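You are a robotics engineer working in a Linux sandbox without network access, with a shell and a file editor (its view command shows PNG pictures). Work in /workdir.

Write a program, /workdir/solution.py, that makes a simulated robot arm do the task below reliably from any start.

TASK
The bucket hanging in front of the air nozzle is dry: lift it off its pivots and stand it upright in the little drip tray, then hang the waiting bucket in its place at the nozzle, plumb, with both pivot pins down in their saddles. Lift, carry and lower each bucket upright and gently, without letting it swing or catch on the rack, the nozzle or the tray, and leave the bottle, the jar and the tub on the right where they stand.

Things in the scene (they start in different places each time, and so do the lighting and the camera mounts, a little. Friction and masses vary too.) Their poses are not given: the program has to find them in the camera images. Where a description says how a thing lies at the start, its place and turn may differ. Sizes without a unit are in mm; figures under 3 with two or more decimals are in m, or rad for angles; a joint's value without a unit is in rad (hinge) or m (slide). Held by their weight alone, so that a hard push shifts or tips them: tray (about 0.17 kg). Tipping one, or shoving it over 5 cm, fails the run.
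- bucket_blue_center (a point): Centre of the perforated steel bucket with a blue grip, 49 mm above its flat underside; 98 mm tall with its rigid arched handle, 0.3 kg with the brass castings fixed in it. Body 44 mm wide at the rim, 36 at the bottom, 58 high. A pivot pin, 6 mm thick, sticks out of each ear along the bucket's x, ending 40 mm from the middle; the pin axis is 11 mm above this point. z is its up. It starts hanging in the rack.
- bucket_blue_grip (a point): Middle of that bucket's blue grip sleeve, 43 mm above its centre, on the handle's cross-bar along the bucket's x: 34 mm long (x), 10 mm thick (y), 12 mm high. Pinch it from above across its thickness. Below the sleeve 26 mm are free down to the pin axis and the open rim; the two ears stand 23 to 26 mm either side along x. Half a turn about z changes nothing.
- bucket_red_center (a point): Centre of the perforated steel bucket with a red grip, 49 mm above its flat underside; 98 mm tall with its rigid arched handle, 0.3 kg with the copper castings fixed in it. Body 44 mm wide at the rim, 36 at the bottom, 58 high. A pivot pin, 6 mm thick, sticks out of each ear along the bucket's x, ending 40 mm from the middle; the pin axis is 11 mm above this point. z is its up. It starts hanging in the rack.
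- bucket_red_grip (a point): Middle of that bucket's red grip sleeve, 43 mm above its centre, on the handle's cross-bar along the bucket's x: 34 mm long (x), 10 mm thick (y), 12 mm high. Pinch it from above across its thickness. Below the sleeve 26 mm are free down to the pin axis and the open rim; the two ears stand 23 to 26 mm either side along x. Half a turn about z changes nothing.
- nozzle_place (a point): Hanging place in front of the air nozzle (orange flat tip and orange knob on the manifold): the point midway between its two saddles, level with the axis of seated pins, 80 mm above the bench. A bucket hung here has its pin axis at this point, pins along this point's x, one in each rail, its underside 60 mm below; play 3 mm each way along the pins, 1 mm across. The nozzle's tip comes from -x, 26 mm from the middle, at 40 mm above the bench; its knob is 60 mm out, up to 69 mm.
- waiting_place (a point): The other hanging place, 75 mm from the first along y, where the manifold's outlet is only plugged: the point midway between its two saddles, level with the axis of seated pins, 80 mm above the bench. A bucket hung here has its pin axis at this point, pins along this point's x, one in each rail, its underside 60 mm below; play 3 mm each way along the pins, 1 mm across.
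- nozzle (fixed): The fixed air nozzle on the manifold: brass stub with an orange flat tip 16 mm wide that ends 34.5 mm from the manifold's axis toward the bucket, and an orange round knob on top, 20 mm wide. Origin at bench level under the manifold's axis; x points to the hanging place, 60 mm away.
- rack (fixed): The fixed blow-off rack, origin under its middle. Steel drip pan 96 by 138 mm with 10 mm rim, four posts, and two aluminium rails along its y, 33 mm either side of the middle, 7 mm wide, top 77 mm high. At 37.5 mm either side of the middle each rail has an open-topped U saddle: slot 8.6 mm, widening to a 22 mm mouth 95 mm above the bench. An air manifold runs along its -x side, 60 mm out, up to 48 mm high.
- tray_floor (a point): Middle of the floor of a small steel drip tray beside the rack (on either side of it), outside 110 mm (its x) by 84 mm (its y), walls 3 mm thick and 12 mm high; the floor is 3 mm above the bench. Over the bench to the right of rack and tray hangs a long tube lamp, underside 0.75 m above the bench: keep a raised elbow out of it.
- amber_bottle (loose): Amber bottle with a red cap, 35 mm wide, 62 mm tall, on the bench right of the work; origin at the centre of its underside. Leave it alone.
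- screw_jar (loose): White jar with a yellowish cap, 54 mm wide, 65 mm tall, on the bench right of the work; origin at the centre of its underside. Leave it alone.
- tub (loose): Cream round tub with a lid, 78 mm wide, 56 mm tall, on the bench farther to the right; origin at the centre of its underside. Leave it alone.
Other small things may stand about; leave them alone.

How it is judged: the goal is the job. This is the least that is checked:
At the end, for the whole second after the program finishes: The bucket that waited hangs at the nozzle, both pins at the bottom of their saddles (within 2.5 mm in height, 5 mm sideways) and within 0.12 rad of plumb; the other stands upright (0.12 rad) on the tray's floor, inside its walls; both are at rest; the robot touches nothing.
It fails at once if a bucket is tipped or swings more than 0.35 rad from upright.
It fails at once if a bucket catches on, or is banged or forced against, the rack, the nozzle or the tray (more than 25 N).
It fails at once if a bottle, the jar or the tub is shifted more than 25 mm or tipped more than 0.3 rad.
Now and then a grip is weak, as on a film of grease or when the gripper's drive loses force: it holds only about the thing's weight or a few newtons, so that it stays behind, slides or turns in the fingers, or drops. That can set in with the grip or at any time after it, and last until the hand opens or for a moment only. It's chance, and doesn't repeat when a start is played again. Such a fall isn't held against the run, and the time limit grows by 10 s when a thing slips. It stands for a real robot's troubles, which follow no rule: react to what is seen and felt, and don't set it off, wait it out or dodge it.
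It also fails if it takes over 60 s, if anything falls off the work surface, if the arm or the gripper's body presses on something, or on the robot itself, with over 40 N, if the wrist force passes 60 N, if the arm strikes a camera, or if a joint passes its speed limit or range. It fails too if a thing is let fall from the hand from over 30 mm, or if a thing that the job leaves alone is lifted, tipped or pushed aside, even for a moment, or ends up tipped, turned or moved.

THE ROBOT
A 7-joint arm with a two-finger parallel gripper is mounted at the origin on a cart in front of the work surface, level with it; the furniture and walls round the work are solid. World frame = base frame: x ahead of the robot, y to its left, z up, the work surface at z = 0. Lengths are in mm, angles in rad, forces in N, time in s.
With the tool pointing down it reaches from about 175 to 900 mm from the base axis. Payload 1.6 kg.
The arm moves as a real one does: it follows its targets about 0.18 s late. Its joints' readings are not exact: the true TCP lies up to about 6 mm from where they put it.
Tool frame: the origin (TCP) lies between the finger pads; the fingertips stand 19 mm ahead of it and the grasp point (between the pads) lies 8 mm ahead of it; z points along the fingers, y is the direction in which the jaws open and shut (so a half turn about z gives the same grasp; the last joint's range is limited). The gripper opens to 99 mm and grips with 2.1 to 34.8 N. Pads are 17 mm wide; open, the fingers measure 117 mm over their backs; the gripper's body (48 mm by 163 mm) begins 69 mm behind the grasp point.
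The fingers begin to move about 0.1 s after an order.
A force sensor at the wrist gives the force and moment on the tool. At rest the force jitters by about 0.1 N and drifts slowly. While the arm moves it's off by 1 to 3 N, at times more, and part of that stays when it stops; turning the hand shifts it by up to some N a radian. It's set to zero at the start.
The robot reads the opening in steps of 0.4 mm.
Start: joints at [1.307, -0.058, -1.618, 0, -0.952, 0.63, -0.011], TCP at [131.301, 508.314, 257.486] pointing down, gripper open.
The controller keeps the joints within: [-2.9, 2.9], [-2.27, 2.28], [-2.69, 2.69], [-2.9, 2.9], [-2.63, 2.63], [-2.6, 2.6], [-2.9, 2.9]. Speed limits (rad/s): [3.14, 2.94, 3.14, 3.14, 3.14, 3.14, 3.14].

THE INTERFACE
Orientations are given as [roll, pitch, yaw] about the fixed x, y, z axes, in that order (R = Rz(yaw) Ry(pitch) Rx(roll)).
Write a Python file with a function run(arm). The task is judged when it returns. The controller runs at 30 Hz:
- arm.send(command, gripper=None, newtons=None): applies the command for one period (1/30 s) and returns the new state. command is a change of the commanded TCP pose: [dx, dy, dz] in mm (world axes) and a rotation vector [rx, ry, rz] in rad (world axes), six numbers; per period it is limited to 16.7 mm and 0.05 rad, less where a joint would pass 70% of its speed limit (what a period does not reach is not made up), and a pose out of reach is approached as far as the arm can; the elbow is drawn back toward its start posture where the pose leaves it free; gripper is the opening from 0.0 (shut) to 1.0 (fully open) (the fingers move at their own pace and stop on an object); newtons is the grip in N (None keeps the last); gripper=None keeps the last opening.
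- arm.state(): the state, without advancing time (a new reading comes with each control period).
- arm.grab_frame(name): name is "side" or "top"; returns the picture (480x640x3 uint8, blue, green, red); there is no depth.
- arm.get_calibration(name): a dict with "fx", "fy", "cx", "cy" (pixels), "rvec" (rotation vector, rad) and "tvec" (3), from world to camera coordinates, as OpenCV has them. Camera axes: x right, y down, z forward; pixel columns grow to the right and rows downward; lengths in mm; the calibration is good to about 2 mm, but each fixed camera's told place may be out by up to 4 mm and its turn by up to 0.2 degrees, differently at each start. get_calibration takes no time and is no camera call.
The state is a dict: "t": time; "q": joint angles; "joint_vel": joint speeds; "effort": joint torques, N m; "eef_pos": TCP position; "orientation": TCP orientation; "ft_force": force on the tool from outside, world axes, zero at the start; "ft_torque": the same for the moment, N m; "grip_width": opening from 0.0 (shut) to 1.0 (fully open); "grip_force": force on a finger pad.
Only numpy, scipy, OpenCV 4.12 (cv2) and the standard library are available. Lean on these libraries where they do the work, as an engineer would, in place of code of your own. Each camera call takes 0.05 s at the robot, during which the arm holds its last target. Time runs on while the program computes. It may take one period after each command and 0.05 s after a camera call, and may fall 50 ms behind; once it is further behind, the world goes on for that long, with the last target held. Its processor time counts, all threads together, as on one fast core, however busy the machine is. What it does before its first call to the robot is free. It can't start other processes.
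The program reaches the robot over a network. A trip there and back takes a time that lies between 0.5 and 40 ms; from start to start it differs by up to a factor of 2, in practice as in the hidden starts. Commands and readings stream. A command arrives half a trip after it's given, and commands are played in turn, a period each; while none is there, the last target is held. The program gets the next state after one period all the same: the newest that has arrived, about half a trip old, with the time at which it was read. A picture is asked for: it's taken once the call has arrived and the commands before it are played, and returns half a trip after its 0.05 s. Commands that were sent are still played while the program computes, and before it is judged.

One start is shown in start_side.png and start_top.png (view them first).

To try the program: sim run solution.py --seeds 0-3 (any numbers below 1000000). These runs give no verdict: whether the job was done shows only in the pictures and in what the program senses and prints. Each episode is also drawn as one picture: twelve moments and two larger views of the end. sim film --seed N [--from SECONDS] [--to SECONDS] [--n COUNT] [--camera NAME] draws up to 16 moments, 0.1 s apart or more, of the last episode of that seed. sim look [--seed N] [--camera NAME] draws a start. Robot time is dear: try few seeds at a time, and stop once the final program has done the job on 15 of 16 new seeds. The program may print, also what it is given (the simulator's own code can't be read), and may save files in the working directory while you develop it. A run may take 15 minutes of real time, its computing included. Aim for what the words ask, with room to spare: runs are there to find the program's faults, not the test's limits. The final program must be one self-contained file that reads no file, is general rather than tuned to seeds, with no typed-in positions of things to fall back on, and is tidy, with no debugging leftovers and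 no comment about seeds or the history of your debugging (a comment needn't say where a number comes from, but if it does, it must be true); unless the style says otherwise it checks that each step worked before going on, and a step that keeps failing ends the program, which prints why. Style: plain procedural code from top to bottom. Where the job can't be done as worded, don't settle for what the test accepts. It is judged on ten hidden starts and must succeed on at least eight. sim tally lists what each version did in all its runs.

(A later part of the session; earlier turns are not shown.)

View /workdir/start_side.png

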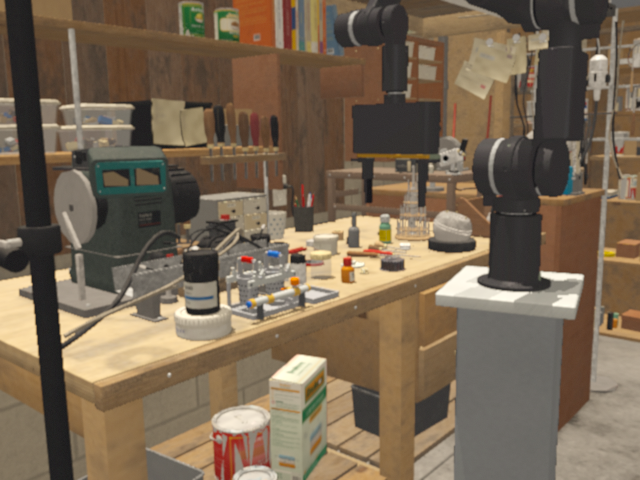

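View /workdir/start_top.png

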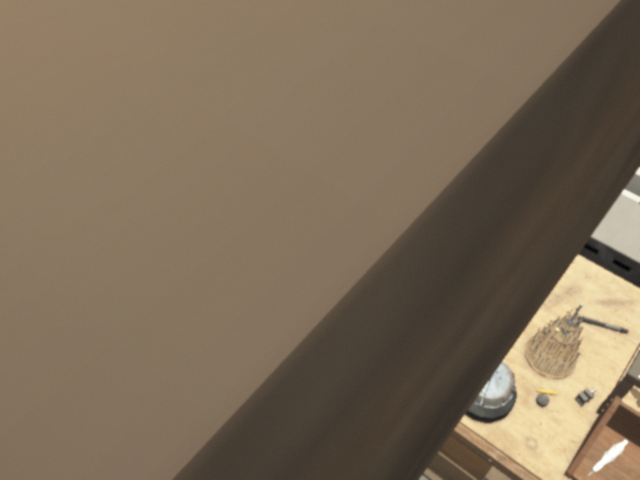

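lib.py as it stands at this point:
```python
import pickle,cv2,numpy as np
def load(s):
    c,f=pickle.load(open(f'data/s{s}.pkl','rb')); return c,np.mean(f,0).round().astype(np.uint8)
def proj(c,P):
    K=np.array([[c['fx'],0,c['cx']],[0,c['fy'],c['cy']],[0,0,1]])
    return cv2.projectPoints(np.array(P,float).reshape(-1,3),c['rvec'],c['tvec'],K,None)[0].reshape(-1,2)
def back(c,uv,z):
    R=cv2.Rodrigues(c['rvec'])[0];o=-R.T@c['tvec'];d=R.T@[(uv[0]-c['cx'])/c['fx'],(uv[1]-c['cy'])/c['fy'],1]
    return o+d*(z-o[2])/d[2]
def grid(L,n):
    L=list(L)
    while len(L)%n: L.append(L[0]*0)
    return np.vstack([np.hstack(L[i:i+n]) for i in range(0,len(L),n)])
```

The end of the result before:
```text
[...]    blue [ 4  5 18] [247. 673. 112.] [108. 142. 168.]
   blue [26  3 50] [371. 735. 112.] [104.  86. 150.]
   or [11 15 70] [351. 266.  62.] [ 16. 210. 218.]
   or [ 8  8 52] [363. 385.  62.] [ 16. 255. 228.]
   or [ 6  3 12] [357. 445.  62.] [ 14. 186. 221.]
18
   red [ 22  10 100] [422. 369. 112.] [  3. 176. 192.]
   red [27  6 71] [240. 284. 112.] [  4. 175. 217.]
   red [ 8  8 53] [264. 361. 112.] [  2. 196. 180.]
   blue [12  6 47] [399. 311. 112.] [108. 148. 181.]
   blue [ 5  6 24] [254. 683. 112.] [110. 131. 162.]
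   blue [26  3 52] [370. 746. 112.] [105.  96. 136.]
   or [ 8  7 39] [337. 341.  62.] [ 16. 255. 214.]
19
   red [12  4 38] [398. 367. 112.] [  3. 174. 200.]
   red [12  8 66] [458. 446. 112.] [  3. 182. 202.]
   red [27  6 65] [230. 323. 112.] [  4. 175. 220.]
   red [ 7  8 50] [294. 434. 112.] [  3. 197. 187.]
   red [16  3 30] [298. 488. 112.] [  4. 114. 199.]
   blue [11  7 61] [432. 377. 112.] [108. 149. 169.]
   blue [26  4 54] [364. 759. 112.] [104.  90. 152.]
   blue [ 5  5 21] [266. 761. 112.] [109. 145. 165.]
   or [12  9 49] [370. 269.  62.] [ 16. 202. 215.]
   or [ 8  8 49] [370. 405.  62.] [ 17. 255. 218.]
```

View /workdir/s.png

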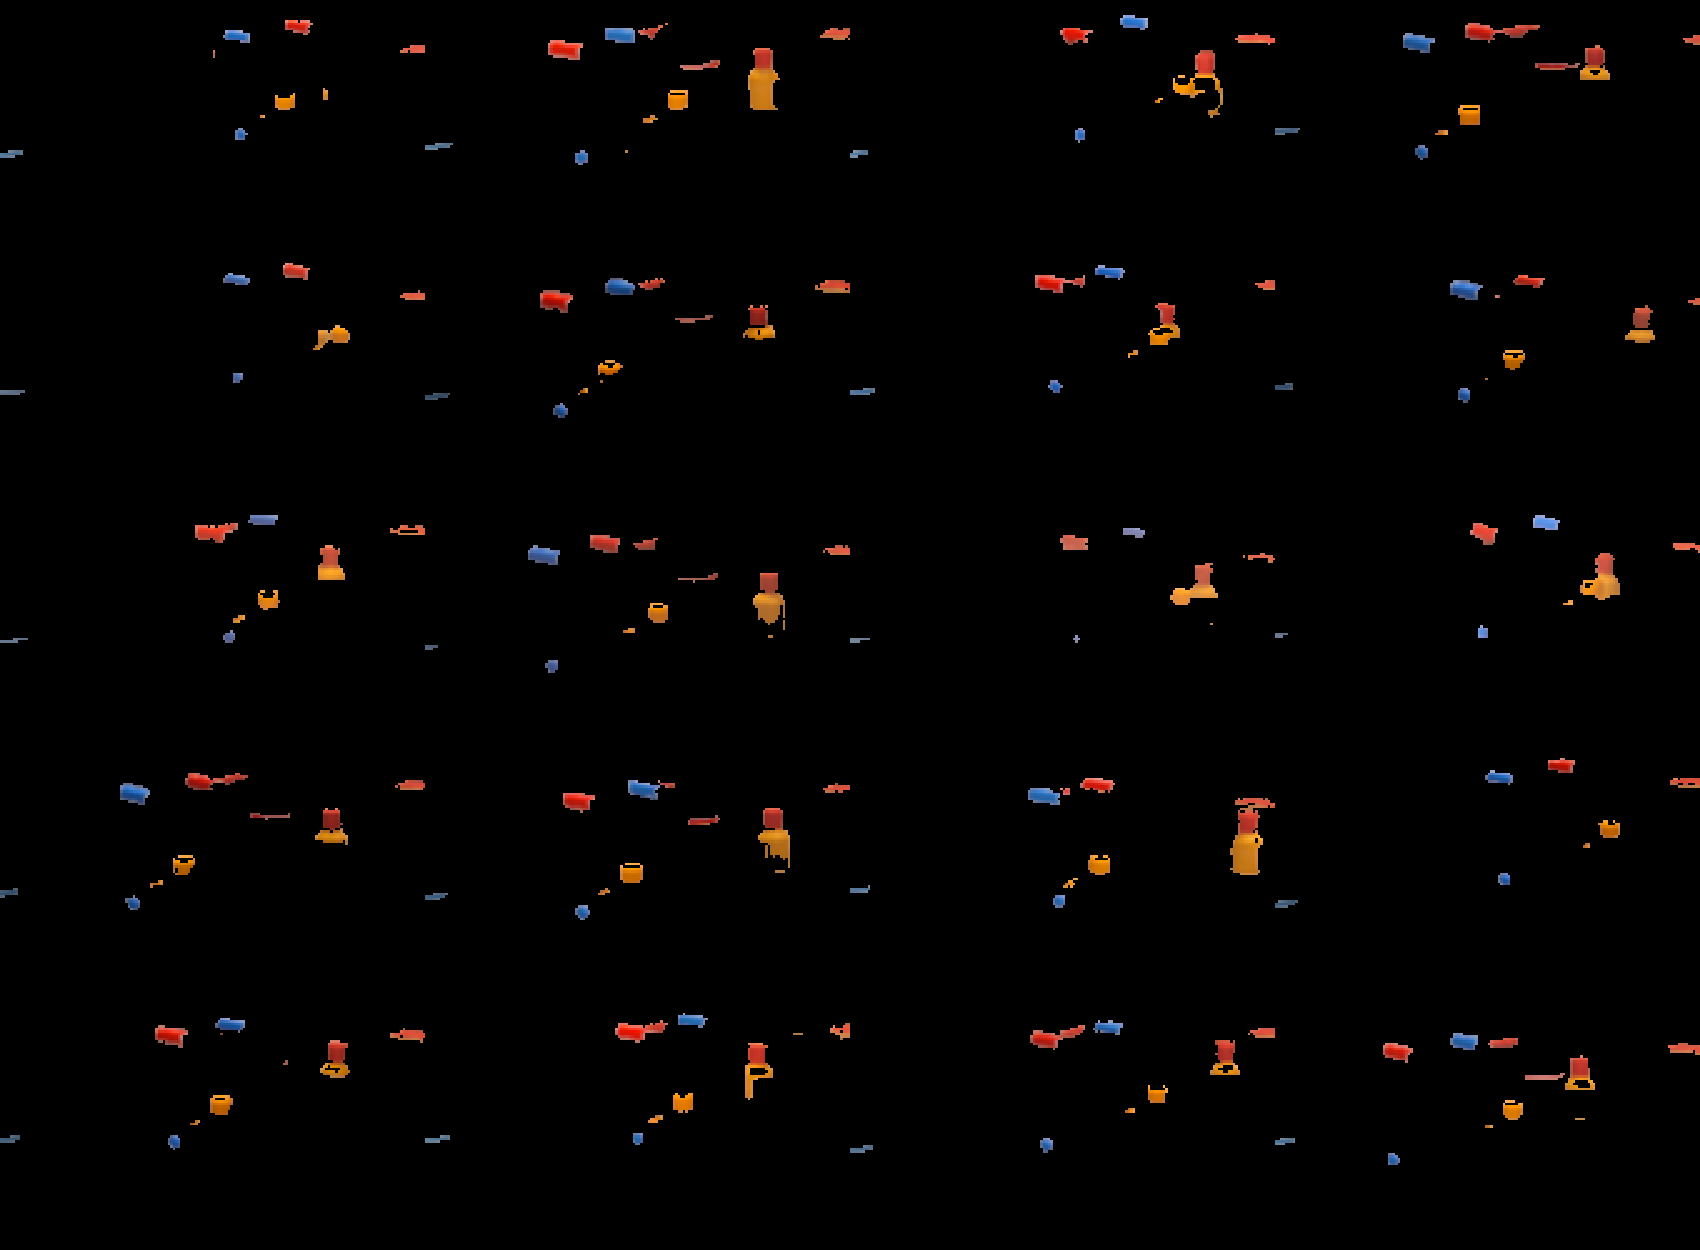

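```bash
cd /workdir; cat > p2.py <<'E'
import numpy as np, cv2, pickle
from scipy.spatial.transform import Rotation as Ro
def run(arm):
    s=arm.state(); pos=s['eef_pos'].copy(); R=Ro.from_euler('xyz',s['orientation']); log=[];F=[]
    def go(p,yaw,T):
        nonlocal pos,R
        R2=Ro.from_euler('xyz',[np.pi,0,yaw]); d=np.r_[np.array(p)-pos,(R2*R.inv()).as_rotvec()]
        t=np.linspace(0,1,int(T*30)+1)
        for w in np.diff(10*t**3-15*t**4+6*t**5): log.append(arm.send(d*w))
        pos=np.array(p,float);R=R2
    def hold(n,g=None,N=None):
        for i in range(n): log.append(arm.send(np.zeros(6),g,N))
    def snap(): F.append((arm.state(),arm.grab_frame('side')));print(arm.state()['eef_pos'],arm.state()['q'].round(2),arm.state()['ft_force'])
    snap()
    go([370,380,170],-0.3,2.5);hold(20);snap()
    hold(30,0.5);snap();hold(30,0,3);snap();hold(30,0.6,20)
    go([370,380,145],-0.3,1);hold(20);snap()
    pickle.dump((arm.get_calibration('side'),F,log),open('data/p2.pkl','wb'))
E
sim run p2.py --seeds 1 --film; ls pics; python3 - <<'E'
from lib import *
np.set_printoptions(precision=2,suppress=True,linewidth=200)
c,F,log=pickle.load(open('data/p2.pkl','rb'))
for s in log[::3]: print(round(s['t'],2),s['eef_pos'],s['ft_force'],s['ft_torque'],round(s['grip_width']*99,1),round(s['grip_force'],1))
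S=[]
for s,im in F[1:]:
    p=proj(c,[370,380,130])[0].astype(int);o=p-[55,50]
    t=cv2.resize(im[o[1]:o[1]+100,o[0]:o[0]+110],None,fx=8,fy=8,interpolation=cv2.INTER_CUBIC)
    for a in(-1,1):
      for b in(-1,1):
        q=proj(c,s['eef_pos']+[0,0,-19]+a*s['grip_width']*49.5*np.array([np.sin(.3),np.cos(.3),0])+b*8.5*np.array([np.cos(.3),-np.sin(.3),0]))[0]
        cv2.circle(t,tuple(((q-o+.5)*8).astype(int)),3,(0,255,0),-1)
    S.append(t)
cv2.imwrite('s.png',grid(S,2))
E
```

View /workdir/s.png

```text
seed 1: ran (9.44 s)
  peaks (forces smoothed over 0.04 s; joint_speed as a share of its limit): {'wrist_N': 0.22, 'joint_speed': 0.49}
  printed:
    [131.24806962 508.21048851 257.26446194] [ 1.31 -0.06 -1.62  0.   -0.95  0.63 -0.01] [ 0.12833051 -0.00226963  0.08877273]
    [370.0310782  380.10783869 170.23111217] [ 0.79  0.01 -1.73  0.   -0.88  0.52 -2.05] [ 0.37409172  2.41778896 -0.15751388]
    [370.06657713 380.11452015 170.22535792] [ 0.79  0.01 -1.73  0.   -0.88  0.52 -2.05] [ 0.14965836  2.41290123 -0.08303358]
    [370.06621821 380.11314308 170.22437389] [ 0.79  0.01 -1.73  0.   -0.88  0.52 -2.05] [ 0.17232815  2.34023744 -0.12264878]
    [370.05124191 380.14618082 145.28837437] [ 0.79  0.03 -1.75  0.   -0.86  0.5  -2.05] [0.42749116 2.0740015  0.33963512]
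seed 1 drawn, picture: /workdir/pics/film_25_1.png
1 run
film_25_1.png
0.09 [131.25 508.21 257.27] [ 0.05 -0.1  -0.05] [0.   0.   0.01] 99.0 0.0
0.19 [131.25 508.21 257.27] [ 0.04 -0.01 -0.06] [ 0. -0.  0.] 99.0 0.0
0.29 [131.25 508.21 257.27] [-0.04  0.01  0.02] [ 0.01  0.   -0.  ] 99.0 0.0
0.39 [131.89 508.08 257.31] [-0.26  0.11  0.19] [0.01 0.01 0.  ] 99.0 0.0
0.49 [133.88 507.19 256.75] [-0.18  0.43  0.45] [ 0.01  0.   -0.01] 99.0 0.0
0.59 [137.48 505.13 255.32] [-0.11  0.49  0.01] [ 0.01  0.01 -0.  ] 99.0 0.0
0.69 [142.96 502.19 253.32] [-0.15  0.55 -0.75] [ 0.01  0.01 -0.  ] 99.0 0.0
0.79 [150.51 498.15 250.6 ] [-0.21  0.53  0.08] [ 0.    0.02 -0.  ] 99.0 0.0
0.89 [160.19 492.86 247.07] [-0.09  0.12  0.14] [0.01 0.01 0.  ] 99.0 0.0
0.99 [171.95 486.56 242.81] [0.27 0.2  0.28] [ 0.01  0.01 -0.  ] 99.0 0.0
1.09 [185.6  479.28 237.88] [-1.06  1.22  0.22] [0.01 0.02 0.  ] 99.0 0.0
1.19 [200.83 471.14 232.37] [-0.26  0.68 -0.64] [0.   0.01 0.01] 99.0 0.0
1.29 [217.31 462.31 226.41] [0.19 0.59 1.29] [0.   0.01 0.  ] 99.0 0.0
1.39 [234.64 453.06 220.46] [ 1.49  1.62 -0.29] [ 0.   -0.    0.01] 99.0 0.0
1.49 [252.38 443.57 214.17] [0.32 1.57 0.38] [ 0.   -0.    0.02] 99.0 0.0
1.59 [270.05 434.05 207.68] [-0.48  3.02 -1.01] [ 0.01 -0.01  0.02] 99.0 0.0
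1.69 [287.22 424.77 201.34] [ 0.18  1.   -0.24] [ 0.   -0.01  0.02] 99.0 0.0
1.79 [303.48 415.98 195.33] [-0.79  2.59  0.63] [ 0.   -0.01  0.02] 99.0 0.0
1.89 [318.42 407.88 189.79] [0.19 1.52 1.19] [ 0.   -0.02  0.03] 99.0 0.0
1.99 [331.64 400.55 184.68] [ 0.34  1.96 -0.05] [ 0.01 -0.02  0.03] 99.0 0.0
2.09 [342.72 394.02 179.95] [ 1.18  1.92 -0.44] [ 0.   -0.01  0.02] 99.0 0.0
2.19 [351.96 388.9  176.38] [ 1.54  3.09 -0.62] [ 0.01 -0.01  0.04] 99.0 0.0
2.29 [359.14 385.05 173.77] [1.4  2.39 0.59] [ 0.01 -0.01  0.03] 99.0 0.0
2.39 [364.19 382.3  171.91] [0.86 2.35 0.48] [ 0.   -0.02  0.04] 99.0 0.0
2.49 [367.36 380.65 170.78] [ 0.55  2.39 -0.1 ] [ 0.01 -0.01  0.03] 99.0 0.0
2.59 [369.07 380.06 170.39] [ 0.47  2.5  -0.11] [ 0.01 -0.01  0.03] 99.0 0.0
2.69 [369.67 380.05 170.37] [ 0.29  2.09 -0.01] [ 0.01 -0.    0.03] 99.0 0.0
2.79 [369.82 380.14 170.4 ] [ 0.22  2.21 -0.05] [0.01 0.01 0.02] 99.0 0.0
2.89 [369.89 380.17 170.38] [ 0.15  2.17 -0.01] [0.01 0.01 0.03] 99.0 0.0
2.99 [369.94 380.16 170.32] [ 0.06  2.14 -0.13] [0.01 0.01 0.03] 99.0 0.0
3.09 [369.98 380.13 170.27] [ 0.13  2.36 -0.07] [0.01 0.01 0.03] 99.0 0.0
3.19 [370.01 380.12 170.24] [ 0.24  2.18 -0.16] [0.02 0.   0.04] 99.0 0.0
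3.36 [370.04 380.11 170.23] [ 0.03  2.35 -0.1 ] [0.02 0.   0.02] 99.0 0.0
3.46 [370.05 380.1  170.23] [0.15 2.08 0.04] [ 0.01 -0.    0.04] 91.5 0.0
3.56 [370.05 380.1  170.22] [ 0.22  2.15 -0.01] [0.01 0.01 0.04] 67.6 0.0
3.66 [370.05 380.1  170.22] [ 0.11  2.16 -0.16] [0.01 0.   0.03] 51.8 0.0
3.76 [370.05 380.1  170.22] [ 0.12  2.14 -0.18] [0.02 0.   0.03] 49.7 0.0
3.86 [370.05 380.1  170.23] [ 0.26  2.37 -0.02] [0.01 0.   0.03] 49.7 0.0
3.96 [370.05 380.1  170.23] [0.1  2.35 0.  ] [ 0.01 -0.    0.03] 49.3 0.0
4.06 [370.05 380.1  170.23] [ 0.28  2.38 -0.03] [ 0.02 -0.    0.03] 49.3 0.0
4.16 [370.05 380.1  170.22] [ 0.1   2.23 -0.01] [0.02 0.   0.03] 49.3 0.0
4.26 [370.05 380.1  170.22] [ 0.17  2.2  -0.08] [ 0.01 -0.01  0.03] 49.3 0.0
4.42 [370.07 380.11 170.22] [ 0.15  2.17 -0.04] [0.01 0.   0.03] 49.3 0.0
4.53 [370.07 380.11 170.22] [ 0.23  2.4  -0.1 ] [0.01 0.01 0.04] 42.2 0.0
4.62 [370.06 380.11 170.22] [ 0.13  2.25 -0.11] [ 0.01 -0.    0.04] 18.2 0.0
4.72 [370.06 380.11 170.22] [ 0.13  2.26 -0.12] [0.01 0.   0.03] 2.5 0.0
4.83 [370.07 380.11 170.23] [ 0.16  2.4  -0.17] [ 0.02 -0.    0.03] 0.4 0.0
4.92 [370.06 380.11 170.22] [ 0.06  2.35 -0.1 ] [0.01 0.   0.03] 0.4 0.0
5.03 [370.06 380.11 170.22] [ 0.03  2.31 -0.08] [0.02 0.   0.03] 0.4 0.0
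5.12 [370.07 380.11 170.22] [ 0.12  2.26 -0.01] [0.01 0.   0.04] 0.4 0.0
5.22 [370.07 380.11 170.23] [ 0.05  2.24 -0.06] [0.01 0.01 0.03] 0.4 0.0
5.33 [370.06 380.11 170.22] [0.03 2.21 0.05] [0.02 0.   0.03] 0.4 0.0
5.48 [370.06 380.11 170.22] [ 0.06  2.47 -0.19] [0.01 0.   0.04] 0.4 0.0
5.58 [370.07 380.11 170.23] [-0.06  2.37  0.05] [0.02 0.   0.03] 7.9 0.0
5.68 [370.07 380.11 170.23] [ 0.06  2.25 -0.08] [ 0.01 -0.    0.03] 31.8 0.0
5.78 [370.07 380.11 170.22] [ 0.14  2.29 -0.12] [0.02 0.   0.03] 54.4 0.0
5.88 [370.07 380.12 170.23] [ 0.03  2.34 -0.11] [ 0.01 -0.    0.03] 58.6 0.0
5.98 [370.07 380.11 170.22] [-0.    2.25  0.01] [0.02 0.01 0.02] 59.4 0.0
6.08 [370.07 380.11 170.22] [0.09 2.22 0.  ] [0.01 0.   0.03] 59.4 0.0
6.18 [370.07 380.12 170.22] [0.06 2.25 0.  ] [0.01 0.01 0.03] 59.4 0.0
6.28 [370.07 380.11 170.22] [ 0.02  2.33 -0.2 ] [0.02 0.   0.03] 59.4 0.0
6.38 [370.07 380.11 170.23] [-0.03  2.35 -0.11] [ 0.01 -0.    0.04] 59.4 0.0
6.48 [370.07 380.11 170.23] [ 0.1   2.34 -0.05] [ 0.01 -0.    0.04] 59.4 0.0
6.58 [370.07 380.12 170.22] [-0.05  2.2   0.03] [0.01 0.01 0.04] 59.4 0.0
6.68 [370.25 380.3  170.11] [-0.16  2.03 -0.01] [0.01 0.   0.03] 59.4 0.0
6.78 [370.58 380.63 169.27] [-0.03  2.29  0.1 ] [ 0.01 -0.    0.03] 59.4 0.0
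6.88 [370.45 380.49 166.52] [0.6  2.22 0.02] [0.01 0.   0.03] 59.4 0.0
6.98 [370.21 380.26 162.43] [0.35 1.94 0.11] [ 0.   -0.    0.04] 59.4 0.0
7.08 [370.06 380.11 157.82] [0.23 2.05 0.41] [ 0.01 -0.    0.03] 59.4 0.0
7.18 [369.98 380.02 153.31] [-0.21  2.25 -0.44] [ 0.02 -0.    0.03] 59.4 0.0
7.28 [369.92 379.97 149.54] [ 0.43  1.44 -0.16] [ 0.02 -0.01  0.03] 59.4 0.0
7.38 [369.92 379.96 146.98] [0.13 1.79 0.21] [ 0.01 -0.    0.03] 59.4 0.0
7.48 [369.98 380.02 145.76] [0.18 2.1  0.1 ] [0.01 0.   0.03] 59.4 0.0
7.58 [370.08 380.12 145.49] [0.1  2.   0.23] [ 0.01 -0.    0.03] 59.4 0.0
7.68 [370.14 380.19 145.47] [0.3  1.91 0.24] [ 0.   -0.01  0.03] 59.4 0.0
7.78 [370.13 380.17 145.42] [0.27 1.9  0.15] [ 0.01 -0.01  0.03] 59.4 0.0
7.88 [370.11 380.15 145.38] [0.31 2.02 0.22] [ 0.   -0.01  0.03] 59.4 0.0
7.98 [370.09 380.14 145.35] [0.34 1.9  0.23] [-0.   -0.    0.03] 59.4 0.0
8.08 [370.06 380.15 145.32] [0.39 1.98 0.35] [ 0.01 -0.01  0.03] 59.4 0.0
```

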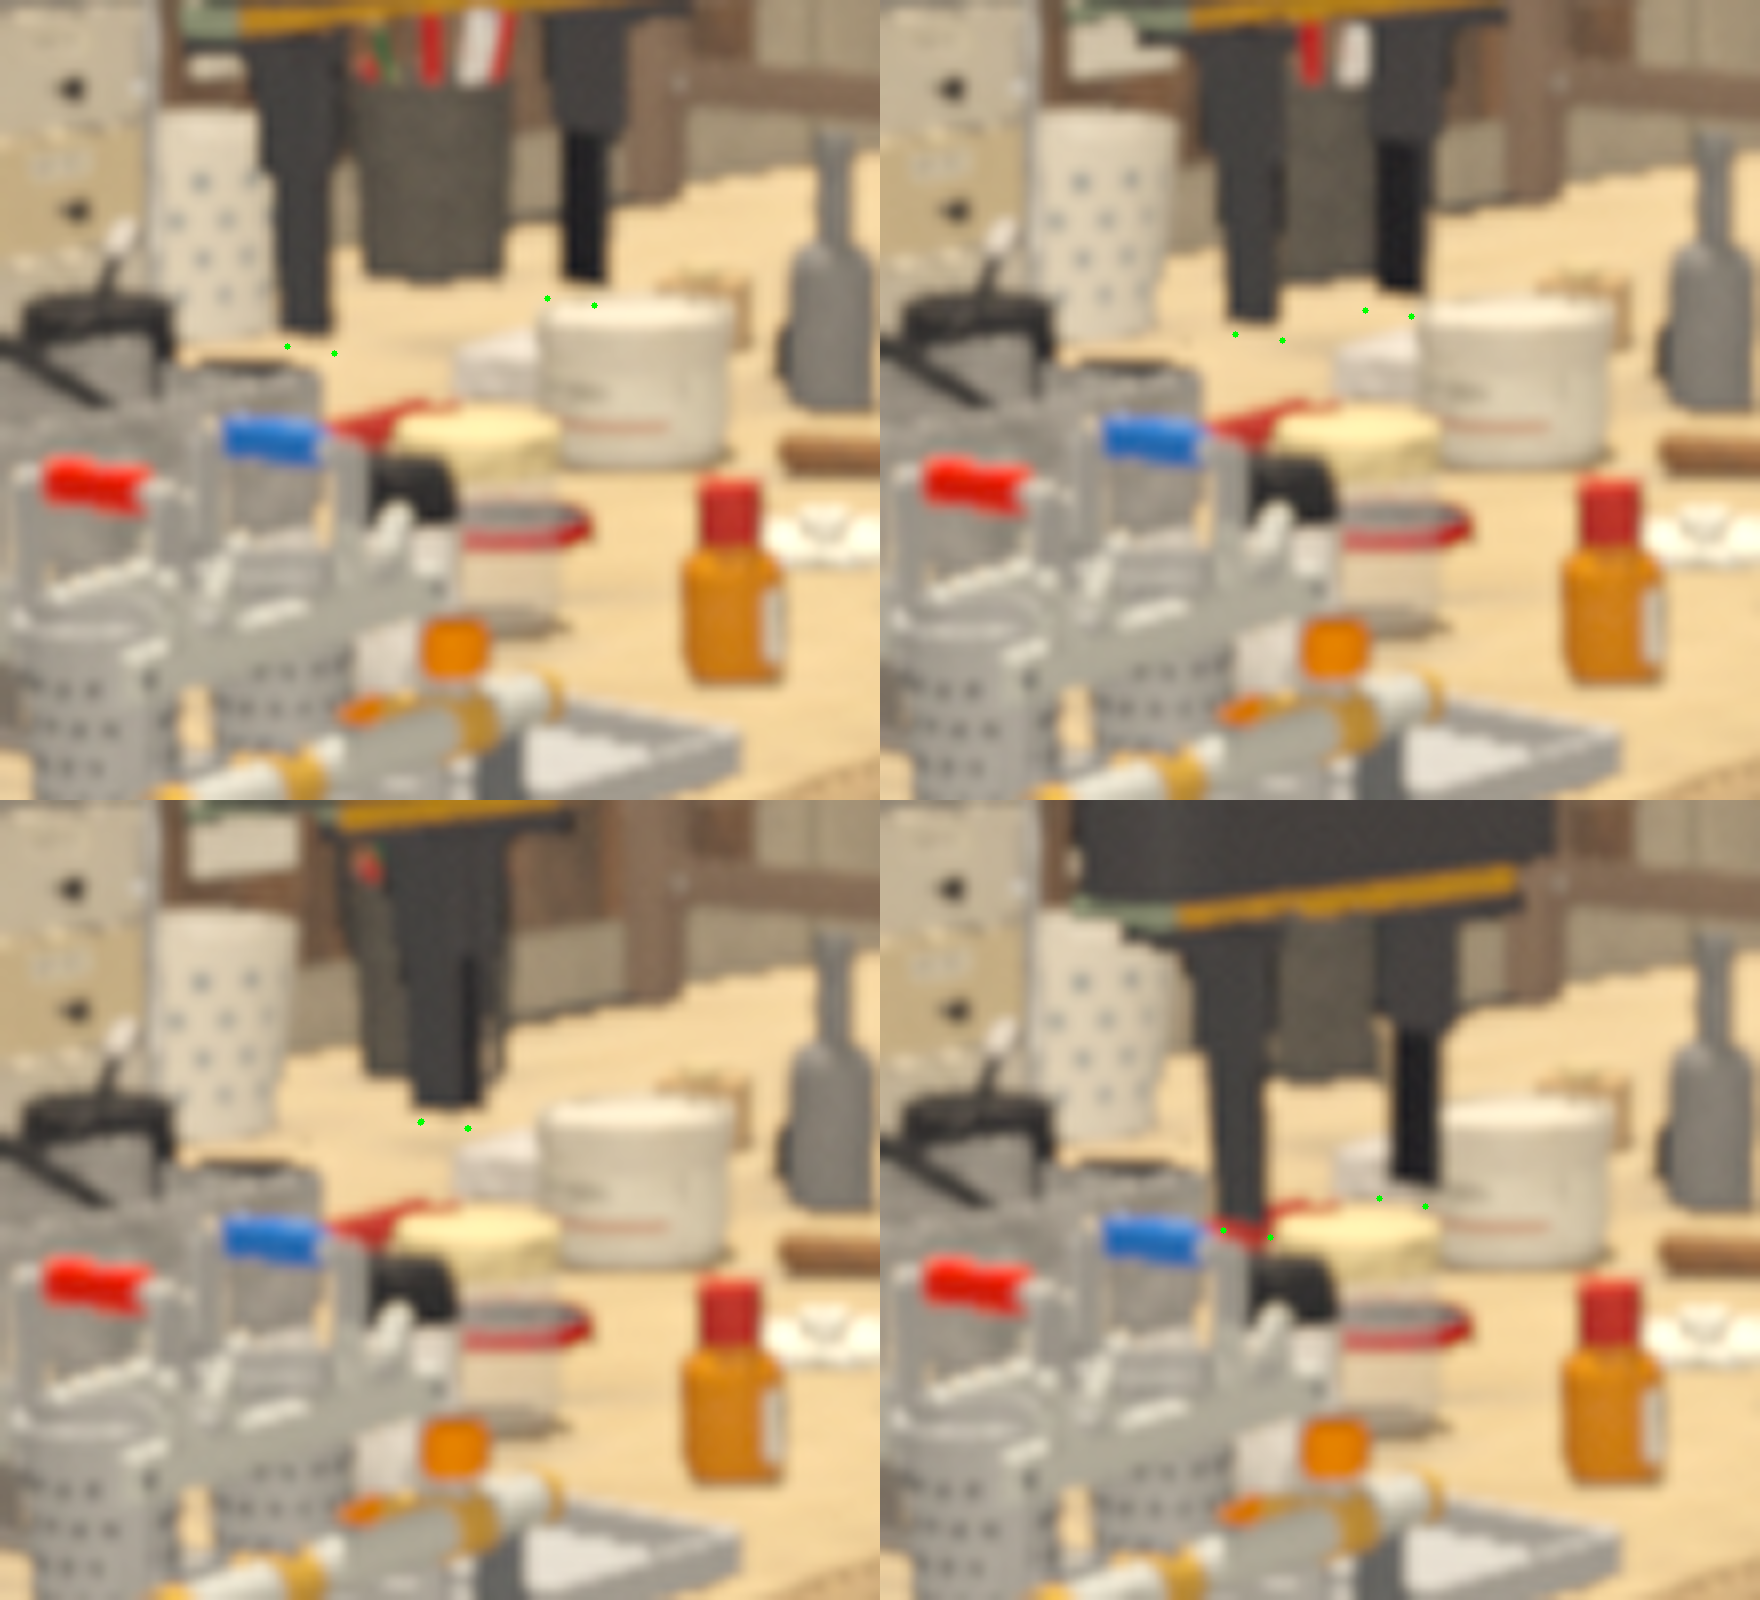

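View /workdir/pics/film_25_1.png

```bash
cd /workdir; python3 - <<'E'
from lib import *
c,F,log=pickle.load(open('data/p2.pkl','rb'))
p=proj(c,[400,380,50])[0].astype(int);o=p-[50,40]
a=cv2.resize(F[0][1][o[1]:o[1]+80,o[0]:o[0]+110],None,fx=12,fy=12,interpolation=cv2.INTER_NEAREST)
p=proj(c,F[0][0]['eef_pos'])[0].astype(int);o=p-[55,45]
b=cv2.resize(F[0][1][o[1]:o[1]+60,o[0]:o[0]+110],None,fx=12,fy=12,interpolation=cv2.INTER_NEAREST)
cv2.imwrite('t.png',np.vstack([a,b]))
E
```

View /workdir/t.png

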